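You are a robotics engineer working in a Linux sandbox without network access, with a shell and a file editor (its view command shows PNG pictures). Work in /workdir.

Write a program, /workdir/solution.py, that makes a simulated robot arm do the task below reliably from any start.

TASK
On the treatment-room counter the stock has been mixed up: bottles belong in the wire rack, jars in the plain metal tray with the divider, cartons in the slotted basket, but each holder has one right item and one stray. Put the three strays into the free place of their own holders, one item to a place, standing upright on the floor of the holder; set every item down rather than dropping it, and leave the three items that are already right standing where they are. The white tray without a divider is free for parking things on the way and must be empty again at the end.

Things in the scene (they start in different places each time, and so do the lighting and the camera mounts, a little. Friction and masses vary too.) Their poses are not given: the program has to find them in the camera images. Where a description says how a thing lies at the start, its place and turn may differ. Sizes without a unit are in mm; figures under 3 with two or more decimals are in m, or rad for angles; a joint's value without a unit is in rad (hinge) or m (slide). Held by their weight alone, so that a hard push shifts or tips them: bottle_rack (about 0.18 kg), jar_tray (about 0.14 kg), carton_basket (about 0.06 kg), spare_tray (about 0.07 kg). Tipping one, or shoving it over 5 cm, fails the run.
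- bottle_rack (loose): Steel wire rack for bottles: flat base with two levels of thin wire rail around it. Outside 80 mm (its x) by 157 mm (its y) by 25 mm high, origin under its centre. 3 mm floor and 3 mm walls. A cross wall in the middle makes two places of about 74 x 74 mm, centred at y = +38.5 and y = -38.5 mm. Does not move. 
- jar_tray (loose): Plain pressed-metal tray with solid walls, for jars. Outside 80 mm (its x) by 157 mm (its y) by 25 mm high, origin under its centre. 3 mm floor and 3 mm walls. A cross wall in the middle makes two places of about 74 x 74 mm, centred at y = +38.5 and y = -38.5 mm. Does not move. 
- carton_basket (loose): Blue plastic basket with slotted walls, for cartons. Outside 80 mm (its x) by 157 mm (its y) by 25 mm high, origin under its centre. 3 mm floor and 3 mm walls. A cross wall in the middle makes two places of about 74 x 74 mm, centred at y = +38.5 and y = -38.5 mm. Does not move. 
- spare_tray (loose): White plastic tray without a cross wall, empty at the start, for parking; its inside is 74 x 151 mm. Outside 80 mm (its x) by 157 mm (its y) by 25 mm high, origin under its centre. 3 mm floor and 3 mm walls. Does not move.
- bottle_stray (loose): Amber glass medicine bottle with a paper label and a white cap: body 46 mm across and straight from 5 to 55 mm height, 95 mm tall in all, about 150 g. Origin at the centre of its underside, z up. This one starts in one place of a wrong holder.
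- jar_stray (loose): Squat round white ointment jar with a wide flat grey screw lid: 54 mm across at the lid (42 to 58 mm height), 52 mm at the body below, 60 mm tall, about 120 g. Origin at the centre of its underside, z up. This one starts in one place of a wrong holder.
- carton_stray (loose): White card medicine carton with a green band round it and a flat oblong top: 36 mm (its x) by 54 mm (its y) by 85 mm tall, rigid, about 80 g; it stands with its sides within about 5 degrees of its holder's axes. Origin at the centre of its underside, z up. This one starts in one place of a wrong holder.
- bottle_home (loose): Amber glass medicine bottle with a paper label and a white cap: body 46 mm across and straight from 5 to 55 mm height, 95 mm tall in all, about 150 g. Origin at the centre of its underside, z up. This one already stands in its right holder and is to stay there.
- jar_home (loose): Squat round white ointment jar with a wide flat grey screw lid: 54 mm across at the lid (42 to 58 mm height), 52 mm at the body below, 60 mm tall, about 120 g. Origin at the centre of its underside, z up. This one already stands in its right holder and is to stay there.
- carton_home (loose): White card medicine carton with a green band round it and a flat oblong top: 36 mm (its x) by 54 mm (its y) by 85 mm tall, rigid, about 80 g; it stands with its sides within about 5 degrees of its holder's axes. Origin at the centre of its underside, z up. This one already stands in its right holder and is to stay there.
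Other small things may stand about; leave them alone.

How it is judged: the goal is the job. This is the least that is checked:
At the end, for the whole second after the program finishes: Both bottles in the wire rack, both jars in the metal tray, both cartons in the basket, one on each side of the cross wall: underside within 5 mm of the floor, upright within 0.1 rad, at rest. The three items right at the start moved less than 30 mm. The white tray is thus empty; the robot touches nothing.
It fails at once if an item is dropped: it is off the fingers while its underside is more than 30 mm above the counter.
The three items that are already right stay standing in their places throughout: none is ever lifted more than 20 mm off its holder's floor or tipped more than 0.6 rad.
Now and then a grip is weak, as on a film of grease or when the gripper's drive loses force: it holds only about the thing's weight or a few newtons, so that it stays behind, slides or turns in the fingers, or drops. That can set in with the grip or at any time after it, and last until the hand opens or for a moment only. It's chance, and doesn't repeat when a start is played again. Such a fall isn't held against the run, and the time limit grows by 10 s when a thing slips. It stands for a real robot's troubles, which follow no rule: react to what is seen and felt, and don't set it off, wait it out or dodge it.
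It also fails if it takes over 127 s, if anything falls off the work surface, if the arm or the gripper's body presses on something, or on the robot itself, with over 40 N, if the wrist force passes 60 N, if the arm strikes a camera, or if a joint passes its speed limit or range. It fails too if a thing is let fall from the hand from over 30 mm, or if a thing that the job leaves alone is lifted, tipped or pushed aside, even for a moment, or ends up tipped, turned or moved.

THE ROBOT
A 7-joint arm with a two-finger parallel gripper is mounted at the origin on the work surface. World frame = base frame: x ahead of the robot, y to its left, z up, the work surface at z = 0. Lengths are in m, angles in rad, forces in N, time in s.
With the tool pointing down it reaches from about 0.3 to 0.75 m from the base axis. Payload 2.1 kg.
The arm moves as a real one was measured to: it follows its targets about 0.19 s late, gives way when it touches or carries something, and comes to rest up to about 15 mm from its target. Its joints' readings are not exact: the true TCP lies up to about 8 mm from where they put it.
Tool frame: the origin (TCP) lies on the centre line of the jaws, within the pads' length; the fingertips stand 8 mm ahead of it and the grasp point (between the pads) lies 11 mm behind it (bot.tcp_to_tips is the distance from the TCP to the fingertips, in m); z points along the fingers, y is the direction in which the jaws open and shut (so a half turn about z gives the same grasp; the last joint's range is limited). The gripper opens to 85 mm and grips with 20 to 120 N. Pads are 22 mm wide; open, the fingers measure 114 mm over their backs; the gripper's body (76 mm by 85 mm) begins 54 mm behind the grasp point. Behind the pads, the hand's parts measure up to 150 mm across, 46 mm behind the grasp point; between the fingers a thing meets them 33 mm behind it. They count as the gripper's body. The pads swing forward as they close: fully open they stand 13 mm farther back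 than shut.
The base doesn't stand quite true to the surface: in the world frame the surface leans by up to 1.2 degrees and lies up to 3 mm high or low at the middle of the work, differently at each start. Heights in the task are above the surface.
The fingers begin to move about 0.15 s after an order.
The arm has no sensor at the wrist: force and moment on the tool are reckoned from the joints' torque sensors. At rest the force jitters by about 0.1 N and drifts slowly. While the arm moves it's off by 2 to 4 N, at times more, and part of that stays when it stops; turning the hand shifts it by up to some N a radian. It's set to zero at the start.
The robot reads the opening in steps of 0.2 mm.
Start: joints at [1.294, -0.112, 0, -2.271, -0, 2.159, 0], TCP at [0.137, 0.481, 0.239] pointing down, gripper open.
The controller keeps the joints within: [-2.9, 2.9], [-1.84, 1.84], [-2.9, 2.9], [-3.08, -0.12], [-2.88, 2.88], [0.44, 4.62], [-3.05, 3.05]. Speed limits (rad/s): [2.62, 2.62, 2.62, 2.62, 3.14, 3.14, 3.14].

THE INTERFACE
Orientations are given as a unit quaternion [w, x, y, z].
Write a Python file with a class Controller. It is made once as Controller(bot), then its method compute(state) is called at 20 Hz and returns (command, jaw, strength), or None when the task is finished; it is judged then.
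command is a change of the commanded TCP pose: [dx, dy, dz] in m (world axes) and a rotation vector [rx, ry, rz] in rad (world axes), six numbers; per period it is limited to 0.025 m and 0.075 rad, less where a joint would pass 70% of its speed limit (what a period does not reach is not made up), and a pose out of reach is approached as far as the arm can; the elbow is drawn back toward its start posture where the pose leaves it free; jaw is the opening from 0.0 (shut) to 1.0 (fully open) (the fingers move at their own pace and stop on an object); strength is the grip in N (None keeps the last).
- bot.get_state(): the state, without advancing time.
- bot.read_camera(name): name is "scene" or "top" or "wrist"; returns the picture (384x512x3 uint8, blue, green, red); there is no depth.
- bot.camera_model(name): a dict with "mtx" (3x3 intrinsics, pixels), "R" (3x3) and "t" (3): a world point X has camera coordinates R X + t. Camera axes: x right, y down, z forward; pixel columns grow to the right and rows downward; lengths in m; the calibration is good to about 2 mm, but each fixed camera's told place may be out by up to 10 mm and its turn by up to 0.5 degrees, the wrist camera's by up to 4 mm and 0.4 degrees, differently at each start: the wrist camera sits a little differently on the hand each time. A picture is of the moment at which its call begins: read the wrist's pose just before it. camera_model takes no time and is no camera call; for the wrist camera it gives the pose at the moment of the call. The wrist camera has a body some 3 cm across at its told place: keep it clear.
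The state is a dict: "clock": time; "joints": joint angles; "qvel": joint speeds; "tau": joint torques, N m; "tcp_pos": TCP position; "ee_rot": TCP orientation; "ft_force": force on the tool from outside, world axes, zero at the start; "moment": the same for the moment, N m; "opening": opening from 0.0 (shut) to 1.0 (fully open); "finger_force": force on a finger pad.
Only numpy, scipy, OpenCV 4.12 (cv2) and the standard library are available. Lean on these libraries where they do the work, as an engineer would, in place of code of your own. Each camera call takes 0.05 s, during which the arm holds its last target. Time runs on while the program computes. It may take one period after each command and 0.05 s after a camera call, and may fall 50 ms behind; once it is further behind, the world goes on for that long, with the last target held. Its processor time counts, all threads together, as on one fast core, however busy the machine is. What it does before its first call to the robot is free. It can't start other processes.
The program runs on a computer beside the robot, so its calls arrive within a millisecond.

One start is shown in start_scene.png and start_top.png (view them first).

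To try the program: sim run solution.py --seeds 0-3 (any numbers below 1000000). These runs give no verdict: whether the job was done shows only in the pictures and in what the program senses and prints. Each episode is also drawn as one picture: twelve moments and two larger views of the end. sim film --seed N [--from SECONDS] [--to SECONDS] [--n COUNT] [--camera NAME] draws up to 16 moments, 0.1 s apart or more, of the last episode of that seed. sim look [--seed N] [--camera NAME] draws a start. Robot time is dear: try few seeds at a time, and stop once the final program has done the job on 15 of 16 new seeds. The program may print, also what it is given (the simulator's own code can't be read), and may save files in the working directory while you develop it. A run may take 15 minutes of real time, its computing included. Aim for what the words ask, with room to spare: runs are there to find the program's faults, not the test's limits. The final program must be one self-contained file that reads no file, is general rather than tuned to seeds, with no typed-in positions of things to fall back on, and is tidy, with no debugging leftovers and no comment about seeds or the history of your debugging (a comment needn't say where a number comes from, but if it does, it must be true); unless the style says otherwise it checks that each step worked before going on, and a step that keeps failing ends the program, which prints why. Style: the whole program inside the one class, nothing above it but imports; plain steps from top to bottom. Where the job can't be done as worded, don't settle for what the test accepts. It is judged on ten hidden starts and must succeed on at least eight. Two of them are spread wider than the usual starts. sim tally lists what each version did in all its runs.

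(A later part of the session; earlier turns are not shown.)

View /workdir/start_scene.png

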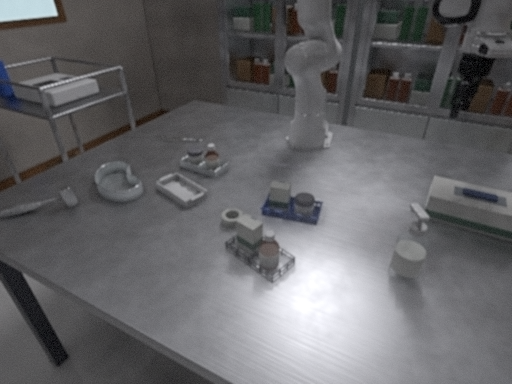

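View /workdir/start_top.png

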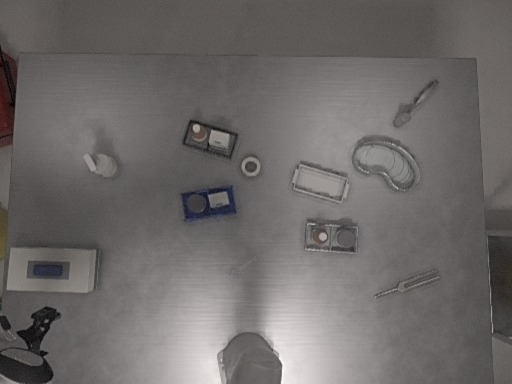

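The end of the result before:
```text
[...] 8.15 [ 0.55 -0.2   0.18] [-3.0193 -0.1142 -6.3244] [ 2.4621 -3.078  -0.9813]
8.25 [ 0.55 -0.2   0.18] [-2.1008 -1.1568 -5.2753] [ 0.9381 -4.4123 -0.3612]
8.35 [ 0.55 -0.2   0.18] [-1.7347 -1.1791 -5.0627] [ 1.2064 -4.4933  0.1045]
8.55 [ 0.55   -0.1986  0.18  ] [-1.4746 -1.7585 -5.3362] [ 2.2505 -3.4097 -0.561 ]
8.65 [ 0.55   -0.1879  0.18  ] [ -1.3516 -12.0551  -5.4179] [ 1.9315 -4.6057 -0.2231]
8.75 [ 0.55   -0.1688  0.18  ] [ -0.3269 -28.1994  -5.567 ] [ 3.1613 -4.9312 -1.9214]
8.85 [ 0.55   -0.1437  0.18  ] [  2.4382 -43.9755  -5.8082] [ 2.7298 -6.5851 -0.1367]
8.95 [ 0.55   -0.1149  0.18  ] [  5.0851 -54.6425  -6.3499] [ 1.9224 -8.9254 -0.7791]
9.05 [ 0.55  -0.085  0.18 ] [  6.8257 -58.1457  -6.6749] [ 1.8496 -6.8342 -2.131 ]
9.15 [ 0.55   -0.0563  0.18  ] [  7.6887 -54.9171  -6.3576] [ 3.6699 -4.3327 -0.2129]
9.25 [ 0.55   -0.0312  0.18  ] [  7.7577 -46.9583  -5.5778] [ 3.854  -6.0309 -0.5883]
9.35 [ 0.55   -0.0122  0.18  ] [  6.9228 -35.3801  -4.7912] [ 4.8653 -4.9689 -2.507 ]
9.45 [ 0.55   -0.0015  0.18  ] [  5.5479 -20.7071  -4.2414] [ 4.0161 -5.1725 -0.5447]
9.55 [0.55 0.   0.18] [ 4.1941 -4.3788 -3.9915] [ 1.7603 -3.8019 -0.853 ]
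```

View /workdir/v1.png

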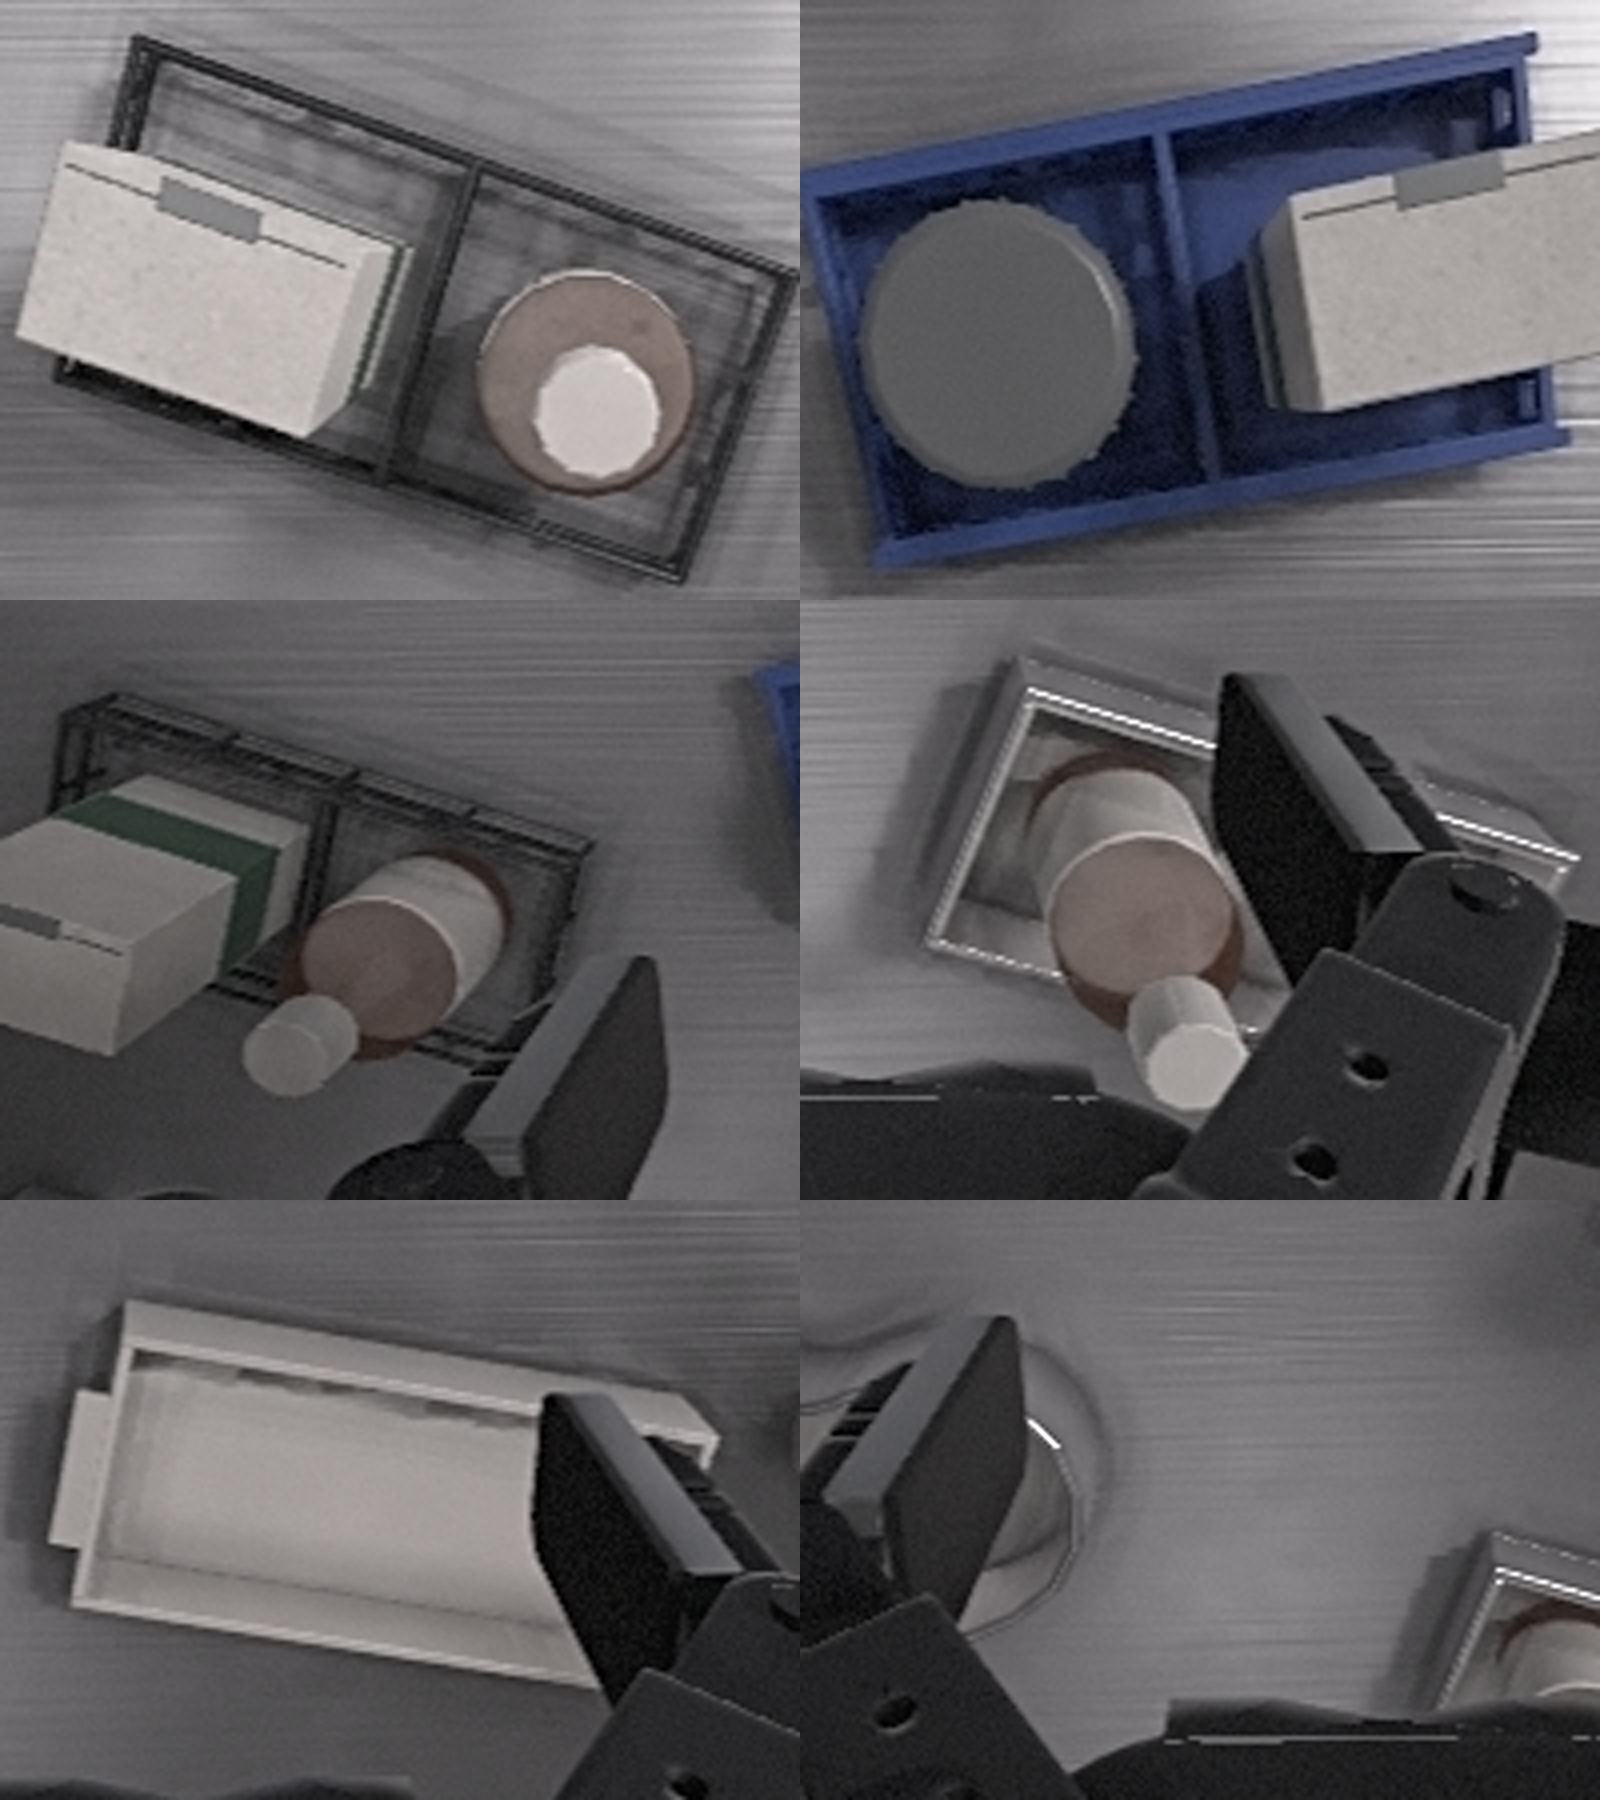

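```bash
cd /workdir; cat > coarse.py <<'E'
import pickle,glob,cv2,numpy as np,time
cv2.setNumThreads(1)
def project(cam,P):
    q=(P@cam['R'].T+cam['t'])@cam['mtx'].T
    return (q[...,:2]/q[...,2:]).astype(np.float32)
CELL=0.003; X0,Y0,NX,NY=0.15,-0.54,240,360
def plan(cam,im,z):
    x,y=np.meshgrid(X0+CELL*np.arange(NX),Y0+CELL*np.arange(NY),indexing='ij')
    return cv2.remap(im,project(cam,np.dstack([x,y,np.full_like(x,z)])),None,cv2.INTER_CUBIC,borderMode=cv2.BORDER_REPLICATE)
def find(cam,im):
    pl=plan(cam,im.astype(np.float32),0.025)
    L=cv2.GaussianBlur(np.log(np.maximum(pl,0)+10),(0,0),0.6)
    gx=cv2.Sobel(L,cv2.CV_32F,0,1,scale=1/8); gy=cv2.Sobel(L,cv2.CV_32F,1,0,scale=1/8)
    J=cv2.GaussianBlur(np.dstack([(gx*gx).mean(2),(gx*gy).mean(2),(gy*gy).mean(2)]),(0,0),0.7)
    n=J[...,0]+J[...,2]+0.03**2
    c2,s2=(J[...,0]-J[...,2])/n,2*J[...,1]/n
    best=np.full((NX,NY),-1,np.float32); ang=np.zeros((NX,NY))
    u,v=np.meshgrid(np.arange(-30,31)*CELL,np.arange(-30,31)*CELL,indexing='ij')
    for a in np.radians(np.arange(-90,90,4)):
        e=(c2*np.cos(2*a)+s2*np.sin(2*a)).astype(np.float32)
        p,q=u*np.cos(a)+v*np.sin(a),v*np.cos(a)-u*np.sin(a)
        sides=[]
        for sign,across,along,off,half in ((1,p,q,0.0385,0.075),(-1,q,p,0.077,0.037)):
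            for d in (off,-off):
                k=(np.clip(1-abs(across-d)/CELL,0,1)*(abs(along)<half)).astype(np.float32)
                sides.append(sign*cv2.filter2D(e,-1,k/k.sum()))
        sides=np.maximum(sides,0)
        s=0.5*sides.mean(0)+0.5*np.sqrt(np.sqrt(np.prod(sides+0.02,0)))
        ang[s>best]=a; best=np.maximum(best,s)
    out=[]
    for k in range(6):
        i,j=np.unravel_index(best.argmax(),best.shape)
        out.append((X0+CELL*i,Y0+CELL*j,ang[i,j],best[i,j]))
        a=ang[i,j]; I,Jj=np.meshgrid(np.arange(NX)-i,np.arange(NY)-j,indexing='ij')
        best[(abs(I*np.cos(a)+Jj*np.sin(a))*CELL<0.075)&(abs(Jj*np.cos(a)-I*np.sin(a))*CELL<0.14)]=0
    return out,pl
if __name__=='__main__':
    pics,log=pickle.load(open(glob.glob('data/probe_*')[0],'rb')); cam=pics[0][2]
    ims=[]
    for s in range(30):
        im=cv2.imread(f'looks/top_{s}.png'); t=time.process_time(); out,pl=find(cam,im); t=time.process_time()-t
        print(s,round(t,2),[round(float(o[3]),2) for o in out])
        for k,(x,y,a,sc) in enumerate(out[:5]):
            P=np.array([[x+u*np.cos(a)-v*np.sin(a),y+u*np.sin(a)+v*np.cos(a),0.025] for u,v in ((.04,.078),(-.04,.078),(-.04,-.078),(.04,-.078))])
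            cv2.polylines(im,[np.round(project(cam,P)*8).astype(np.int32)],True,(0,255,0) if k<4 else (0,0,255),1,shift=3)
        ims.append(im[60:300,90:430])
    cv2.imwrite('v1.png',np.vstack([np.hstack(ims[i*5:i*5+5]) for i in range(6)]))
E
OMP_NUM_THREADS=1 python3 coarse.py
```

View /workdir/v1.png

```text
0 0.83 [0.86, 0.75, 0.75, 0.59, 0.46, 0.45]
1 0.84 [0.84, 0.8, 0.71, 0.5, 0.44, 0.4]
2 0.83 [0.86, 0.74, 0.74, 0.57, 0.48, 0.4]
3 0.84 [0.8, 0.77, 0.76, 0.74, 0.43, 0.38]
4 0.83 [0.81, 0.72, 0.72, 0.69, 0.47, 0.31]
5 0.83 [0.84, 0.77, 0.75, 0.63, 0.48, 0.41]
6 0.84 [0.82, 0.75, 0.68, 0.57, 0.39, 0.35]
7 0.82 [0.78, 0.76, 0.73, 0.73, 0.41, 0.35]
8 0.83 [0.9, 0.87, 0.78, 0.74, 0.44, 0.41]
9 0.83 [0.86, 0.82, 0.74, 0.71, 0.43, 0.41]
10 0.84 [0.86, 0.79, 0.75, 0.69, 0.49, 0.42]
11 0.83 [0.89, 0.85, 0.76, 0.76, 0.66, 0.33]
12 0.83 [0.77, 0.76, 0.72, 0.64, 0.43, 0.41]
13 0.84 [0.89, 0.79, 0.69, 0.62, 0.48, 0.4]
14 0.84 [0.81, 0.79, 0.76, 0.7, 0.52, 0.36]
15 0.83 [0.87, 0.87, 0.74, 0.73, 0.51, 0.4]
16 0.84 [0.88, 0.84, 0.74, 0.64, 0.48, 0.45]
17 0.84 [0.85, 0.76, 0.76, 0.71, 0.46, 0.32]
18 0.84 [0.89, 0.77, 0.67, 0.62, 0.47, 0.44]
19 0.83 [0.83, 0.82, 0.73, 0.65, 0.42, 0.37]
20 0.84 [0.85, 0.84, 0.76, 0.62, 0.4, 0.39]
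21 0.84 [0.79, 0.74, 0.72, 0.7, 0.66, 0.44]
22 0.82 [0.84, 0.8, 0.7, 0.69, 0.43, 0.4]
23 0.83 [0.86, 0.84, 0.75, 0.71, 0.56, 0.35]
24 0.86 [0.87, 0.78, 0.77, 0.72, 0.6, 0.46]
25 0.87 [0.85, 0.81, 0.8, 0.73, 0.51, 0.5]
26 0.86 [0.82, 0.73, 0.7, 0.64, 0.41, 0.36]
27 0.86 [0.81, 0.77, 0.77, 0.71, 0.45, 0.42]
28 0.87 [0.87, 0.83, 0.81, 0.77, 0.48, 0.47]
29 0.89 [0.88, 0.76, 0.69, 0.68, 0.5, 0.42]
```

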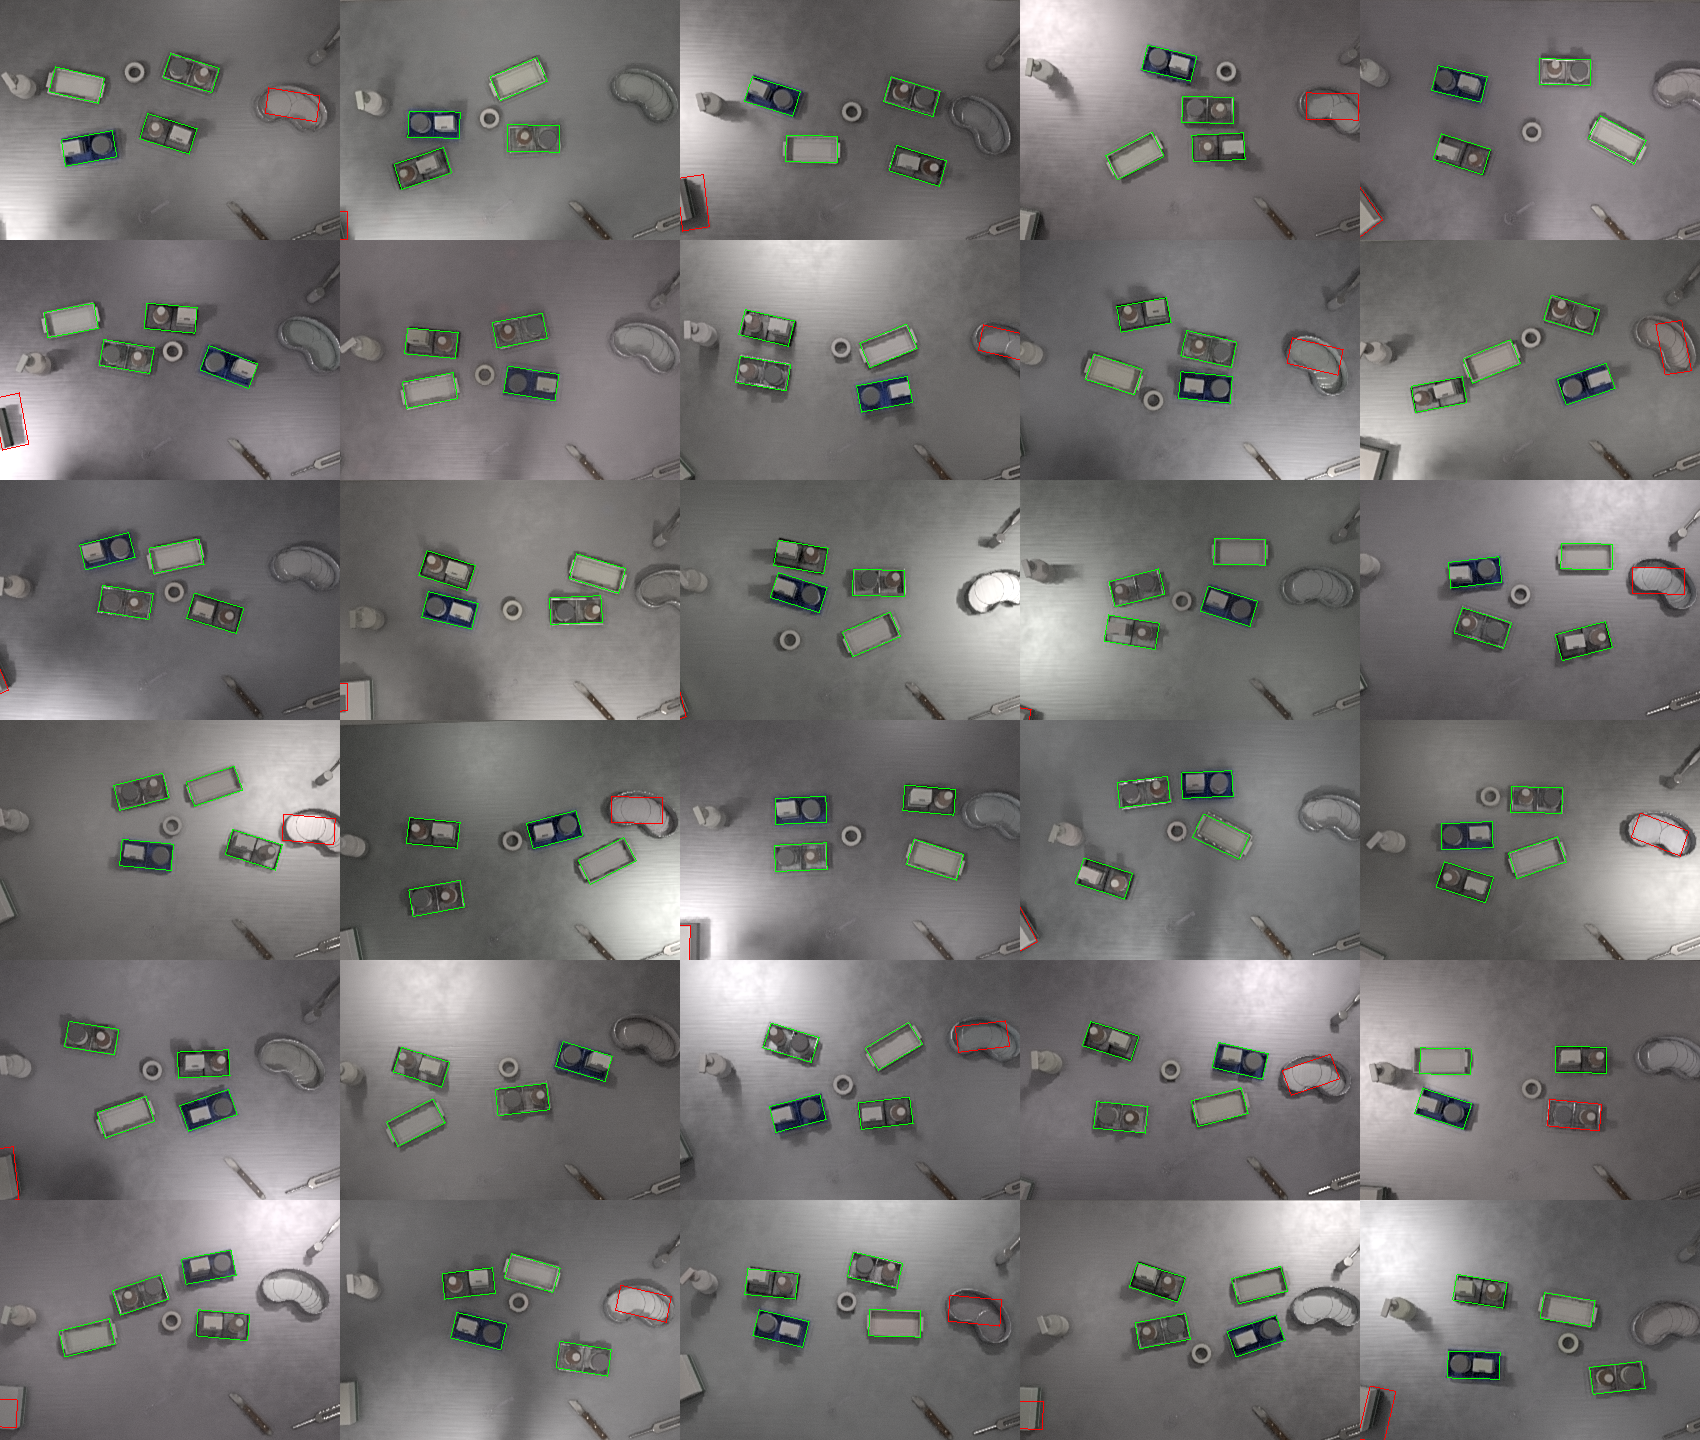

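```bash
cd /workdir; sed '/^if __name__/,$d' coarse.py > probe2.py; cat >> probe2.py <<'E'
from scipy.spatial.transform import Rotation as Rot
class Controller:
    def __init__(s, bot):
        s.bot=bot; s.g=s.run(); s.log=[]; s.pics=[]
    def compute(s, st):
        s.st=st; s.log.append((dict(st), getattr(s,'p',None)))
        return next(s.g,None)
    def snap(s,n):
        st=s.bot.get_state(); m=s.bot.camera_model(n); im=s.bot.read_camera(n); s.pics.append((n,st,m,im)); return m,im
    def R(s,yaw): return Rot.from_euler('xz',[np.pi,yaw])
    def step(s,p,yaw):
        s.hist=s.hist[1:]+[np.r_[s.p,s.yaw]]
        e=np.mean(s.hist[:3],0)
        ep=e[:3]-s.st['tcp_pos']; er=(s.R(e[3])*Rot.from_quat(s.st['ee_rot'],scalar_first=True).inv()).as_rotvec()
        c=np.r_[p-s.p+0.13*ep,np.array([0,0,yaw-s.yaw])+0.13*er]; s.p=p; s.yaw=yaw
        return c,1.0,None
    def go(s,p,yaw,v=0.4):
        p0=s.p.copy(); y0=s.yaw
        n=int(max(np.linalg.norm(p-p0)/v,abs(yaw-y0)/1.3,0.4)*1.5*20)
        for i in range(1,n+1):
            u=i/n; u=u*u*(3-2*u)
            yield s.step(p0+u*(p-p0),y0+u*(yaw-y0))
        for i in range(16):
            yield s.step(p,yaw)
            if i%4==3: print(np.round(s.st['clock'],2),np.round(p,3),np.round((s.st['tcp_pos']-p)*1000,1),np.round((Rot.from_quat(s.st['ee_rot'],scalar_first=True)*s.R(yaw).inv()).as_rotvec(),4),np.round(s.st['joints'],2),np.round(s.st['ft_force'],1))
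    def run(s):
        st=s.st; s.p=np.array(st['tcp_pos']); M=Rot.from_quat(st['ee_rot'],scalar_first=True).as_matrix(); s.yaw=np.arctan2(M[1,0],M[0,0])
        s.hist=[np.r_[s.p,s.yaw]]*5
        ims=[s.snap('top') for k in range(3)]; s.snap('scene'); s.snap('wrist')
        out,_=find(ims[0][0],np.mean([i[1] for i in ims],0))
        for x,y,a,sc in sorted(out[:4],key=lambda o:-o[1]):
            yaw=a+(np.pi/2 if y<0.1 else -np.pi/2)
            yield from s.go(np.array([x+0.04*np.cos(yaw),y+0.04*np.sin(yaw),0.17]),yaw)
            s.snap('wrist')
        pickle.dump((s.pics,s.log,out),open('data/p2_%d.pkl'%time.time_ns(),'wb'))
E
sim run probe2.py --seeds 6,13,15 | cut -c1-170
```

```text
seed 6: ran (13.82 s, 0.77 s of it while the program computed)
  peaks (forces smoothed over 0.04 s; joint_speed as a share of its limit): {'wrist_N': 1.83, 'joint_speed': 0.48}
  printed:
    4.52 [0.593 0.173 0.17 ] [ 4.9 -2.1 -1. ] [-0.0025  0.0007 -0.0242] [ 0.53  0.33 -0.27 -1.9   0.1   2.21  1.84] [-3.8 -7.4 -0.2]
    4.72 [0.593 0.173 0.17 ] [ 3.7  1.7 -1.7] [ 0.0035  0.004  -0.0206] [ 0.51  0.33 -0.25 -1.9   0.1   2.21  1.84] [-3.7 -7.6 -1.1]
    4.92 [0.593 0.173 0.17 ] [ 2.7  4.5 -2.6] [ 0.0088  0.007  -0.0175] [ 0.5   0.33 -0.23 -1.9   0.1   2.21  1.84] [-3.  -6.8 -0.2]
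    5.12 [0.593 0.173 0.17 ] [ 2.5  4.3 -3.2] [ 0.01    0.0086 -0.0154] [ 0.48  0.33 -0.21 -1.9   0.1   2.21  1.84] [-3.4 -6.8  0.5]
    5.97 [0.457 0.174 0.17 ] [-10.6   1.5   7.8] [-0.0003  0.0136  0.0013] [ 0.47 -0.08 -0.1  -2.4  -0.    2.31  1.7 ] [-1.9 -3.8 -0.2]
    6.17 [0.457 0.174 0.17 ] [-26.   -2.9   8.2] [ 0.0088 -0.0067  0.0229] [ 0.47 -0.13 -0.1  -2.47 -0.01  2.35  1.69] [ 0.3 -5.9  1.1]
    6.37 [0.457 0.174 0.17 ] [-22.8  -3.4   4.2] [ 0.0107 -0.0146  0.0214] [ 0.47 -0.12 -0.1  -2.48 -0.01  2.37  1.69] [-4.2 -5.3  0. ]
    6.57 [0.457 0.174 0.17 ] [-13.1  -4.1   0.6] [ 0.0069 -0.0136  0.0137] [ 0.46 -0.09 -0.1  -2.45 -0.01  2.37  1.69] [-2.8 -4.3 -0.1]
    10.42 [ 0.617 -0.021  0.17 ] [ 1.9 -0.1 -0.5] [0.002  0.0026 0.021 ] [-0.02  0.31 -0.01 -1.9   0.01  2.22 -1.88] [-5.7  0.4  0.9]
    10.62 [ 0.617 -0.021  0.17 ] [ 1.9  0.3 -0.5] [0.0021 0.0026 0.0216] [-0.02  0.31 -0.01 -1.9   0.01  2.22 -1.88] [-4.9  1.   1.2]
    10.82 [ 0.617 -0.021  0.17 ] [ 1.9  0.3 -0.5] [0.0021 0.0026 0.0216] [-0.02  0.31 -0.01 -1.9   0.01  2.22 -1.88] [-5.3  1.   1.4]
    11.02 [ 0.617 -0.021  0.17 ] [ 1.9  0.3 -0.5] [0.0021 0.0026 0.0186] [-0.02  0.31 -0.01 -1.9   0.01  2.22 -1.87] [-6.3  0.9  0.7]
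    11.87 [ 0.475 -0.056  0.17 ] [-8.6 -4.6  6.7] [ 0.012   0.0121 -0.0097] [-0.08 -0.1  -0.06 -2.43  0.01  2.32 -1.59] [-3.  -2.1 -0.9]
    12.07 [ 0.475 -0.056  0.17 ] [-26.8  -0.6   9.2] [ 0.0124 -0.0125 -0.0298] [-0.08 -0.17 -0.05 -2.51  0.01  2.35 -1.57] [-2.3 -1.7  1.6]
    12.27 [ 0.475 -0.056  0.17 ] [-23.9   1.9   5. ] [ 0.0084 -0.0203 -0.0241] [-0.08 -0.16 -0.05 -2.51  0.    2.37 -1.57] [-2.1 -1.3  1.9]
    12.47 [ 0.475 -0.056  0.17 ] [-14.7   2.4   0.6] [ 0.0026 -0.0159 -0.0143] [-0.08 -0.12 -0.04 -2.49 -0.    2.38 -1.57] [-3.2  0.6  2.1]
seed 13: ran (13.33 s, 0.73 s of it while the program computed)
  peaks (forces smoothed over 0.04 s; joint_speed as a share of its limit): {'wrist_N': 2.15, 'joint_speed': 0.56}
  printed:
    4.68 [0.437 0.132 0.17 ] [ 3.7 -2.8 -1.2] [-0.0084  0.0021 -0.0198] [ 0.42 -0.12 -0.13 -2.48 -0.03  2.36  2.08] [ 3.5  3.  -0.2]
    4.88 [0.437 0.132 0.17 ] [ 3.6 -1.7 -1.2] [-0.0038  0.0029 -0.0243] [ 0.42 -0.12 -0.13 -2.48 -0.03  2.36  2.08] [5.7 1.6 0.2]
    5.08 [0.437 0.132 0.17 ] [ 3.   0.4 -1.1] [-0.0025  0.003  -0.0219] [ 0.42 -0.12 -0.13 -2.48 -0.02  2.36  2.08] [ 6.2 -0.4  1.3]
    5.28 [0.437 0.132 0.17 ] [ 2.6  1.8 -1.1] [-0.0025  0.0029 -0.0152] [ 0.42 -0.12 -0.12 -2.48 -0.02  2.36  2.07] [4.7 0.3 1.6]
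    6.13 [0.592 0.12  0.17 ] [ 9.9 -7.1 -0.8] [ 0.0014 -0.0121 -0.0038] [ 0.3   0.29 -0.13 -1.95  0.04  2.25  1.49] [7.1 1.3 1.3]
    6.33 [0.592 0.12  0.17 ] [ 22.7  -2.9 -17.7] [-0.0088  0.0135  0.0254] [ 0.3   0.36 -0.12 -1.88  0.04  2.22  1.46] [7.2 1.5 0.6]
    6.53 [0.592 0.12  0.17 ] [ 20.7   4.2 -15. ] [-0.0049  0.0171  0.0358] [ 0.3   0.36 -0.11 -1.87  0.04  2.21  1.46] [ 7.3 -0.8 -0.9]
    6.73 [0.592 0.12  0.17 ] [16.1  5.  -4.3] [0.0007 0.0096 0.0309] [ 0.3   0.33 -0.1  -1.89  0.04  2.21  1.47] [ 5.5  1.2 -2.1]
    9.93 [ 0.531 -0.094  0.17 ] [-0.9 -1.2 -0. ] [ 0.0027 -0.0006  0.0258] [-0.13  0.09 -0.05 -2.22  0.01  2.31 -1.47] [3.8 3.3 1.8]
    10.13 [ 0.531 -0.094  0.17 ] [-0.9 -1.6 -0. ] [ 0.0009 -0.0003  0.0275] [-0.13  0.09 -0.05 -2.22  0.01  2.31 -1.47] [2.5 2.9 1.3]
    10.33 [ 0.531 -0.094  0.17 ] [-0.9 -1.6 -0. ] [ 0.0009 -0.0003  0.026 ] [-0.13  0.09 -0.05 -2.22  0.01  2.31 -1.47] [1.8 4.1 0.5]
    10.53 [ 0.531 -0.094  0.17 ] [-0.9 -1.5 -0. ] [ 0.0008 -0.0002  0.015 ] [-0.13  0.09 -0.05 -2.22  0.01  2.31 -1.45] [1.9 2.4 0.9]
    11.38 [ 0.691 -0.125  0.17 ] [ -5.9   1.4 -14.9] [-0.0042  0.0032 -0.0121] [-0.17  0.56 -0.01 -1.55  0.    2.11 -1.7 ] [ 2.   0.6 -0.6]
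    11.58 [ 0.691 -0.125  0.17 ] [ 24.6  -6.7 -10.1] [-0.0052 -0.0079  0.0116] [-0.17  0.66 -0.01 -1.39  0.    2.05 -1.73] [2.2 1.6 0.4]
    11.78 [ 0.691 -0.125  0.17 ] [27.9 -7.6 -0.8] [-0.0047 -0.0097  0.0144] [-0.17  0.66 -0.01 -1.36  0.    2.03 -1.73] [ 1.5 -0.9 -0.7]
    11.98 [ 0.691 -0.125  0.17 ] [22.2 -6.   1.3] [-0.0027 -0.003   0.015 ] [-0.17  0.64 -0.01 -1.38  0.    2.03 -1.73] [ 3.3 -0.4 -0. ]
seed 15: ran (10.44 s, 0.69 s of it while the program computed)
  peaks (forces smoothed over 0.04 s; joint_speed as a share of its limit): {'wrist_N': 4.15, 'joint_speed': 0.57}
  printed:
    3.49 [0.668 0.132 0.17 ] [12.6 -1.6 -6.2] [-0.0039  0.0076  0.0084] [ 0.43  0.57 -0.29 -1.55  0.17  2.08 -1.73] [-4.8 -0.5  2.3]
    3.69 [0.668 0.132 0.17 ] [12.7  4.  -5.5] [0.0078 0.008  0.0137] [ 0.41  0.56 -0.27 -1.55  0.17  2.08 -1.73] [-4.4 -1.1  0.6]
    3.89 [0.668 0.132 0.17 ] [10.5  7.2 -3.2] [0.015  0.0087 0.018 ] [ 0.4   0.55 -0.25 -1.56  0.17  2.08 -1.73] [-0.5 -0.2  0. ]
    4.09 [0.668 0.132 0.17 ] [4.2 3.6 0.3] [0.0108 0.0129 0.0125] [ 0.39  0.53 -0.24 -1.58  0.15  2.08 -1.72] [-1.6  1.9  0.1]
    4.99 [0.484 0.112 0.17 ] [-12.1   2.5  19.3] [ 0.0049  0.0047 -0.0048] [ 0.43 -0.08 -0.19 -2.38 -0.01  2.29 -1.22] [-1.8 -1.   3.4]
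    5.19 [0.484 0.112 0.17 ] [-56.9  -5.2 -16. ] [ 0.0023  0.0382 -0.0158] [ 0.43 -0.13 -0.19 -2.53 -0.02  2.36 -1.2 ] [-2.2  0.2  1.6]
    5.39 [0.484 0.112 0.17 ] [-46.7  -5.5 -18.2] [ 0.0027  0.0195 -0.0205] [ 0.42 -0.11 -0.18 -2.51 -0.02  2.39 -1.2 ] [-4.  -0.8 -0.3]
    5.59 [0.484 0.112 0.17 ] [-17.5  -2.6  -6.1] [ 0.0039 -0.0158 -0.0223] [ 0.4  -0.07 -0.17 -2.44 -0.02  2.39 -1.2 ] [-3.6 -0.8  1.2]
    6.89 [ 0.69  -0.097  0.17 ] [ 13.3 -13.2 -11.9] [-0.0101  0.0168  0.0149] [-0.03  0.63 -0.16 -1.45  0.09  2.05 -2.1 ] [-3.1 -1.3  3.7]
    7.09 [ 0.69  -0.097  0.17 ] [ 19.3  -3.6 -13. ] [-0.0008  0.0126  0.0297] [-0.03  0.64 -0.14 -1.43  0.09  2.05 -2.1 ] [-1.8 -0.3  0. ]
    7.29 [ 0.69  -0.097  0.17 ] [19.5  1.9 -6.3] [0.0045 0.0052 0.0342] [-0.04  0.62 -0.13 -1.43  0.09  2.05 -2.1 ] [-2.4 -0.5 -0.2]
    7.49 [ 0.69  -0.097  0.17 ] [10.   2.2  0.9] [0.0106 0.0083 0.0199] [-0.04  0.59 -0.13 -1.47  0.09  2.05 -2.09] [0.3 0.1 1.4]
    8.49 [ 0.513 -0.217  0.17 ] [-23.8 -13.    6. ] [ 0.0061  0.0016 -0.027 ] [-0.19  0.09 -0.25 -2.2   0.04  2.29 -1.7 ] [-1.5 -1.   1.6]
    8.69 [ 0.513 -0.217  0.17 ] [-25.4   3.7   5.6] [ 0.0092 -0.0092 -0.037 ] [-0.19  0.07 -0.23 -2.24  0.04  2.31 -1.66] [-3.4 -0.7  1.8]
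    8.89 [ 0.513 -0.217  0.17 ] [-16.8  14.6   2.8] [ 0.0066 -0.0132 -0.0206] [-0.19  0.08 -0.2  -2.23  0.04  2.32 -1.65] [-3.2 -0.1  1.6]
    9.09 [ 0.513 -0.217  0.17 ] [-6.7 11.9  0.7] [-0.0011 -0.0131 -0.0142] [-0.19  0.11 -0.2  -2.2   0.03  2.32 -1.65] [-2.2  1.5  1.9]
seed 6 drawn, picture: /workdir/pics/film_4_6.png
seed 13 drawn, picture: /workdir/pics/film_4_13.png
seed 15 drawn, picture: /workdir/pics/film_4_15.png
3 run
```

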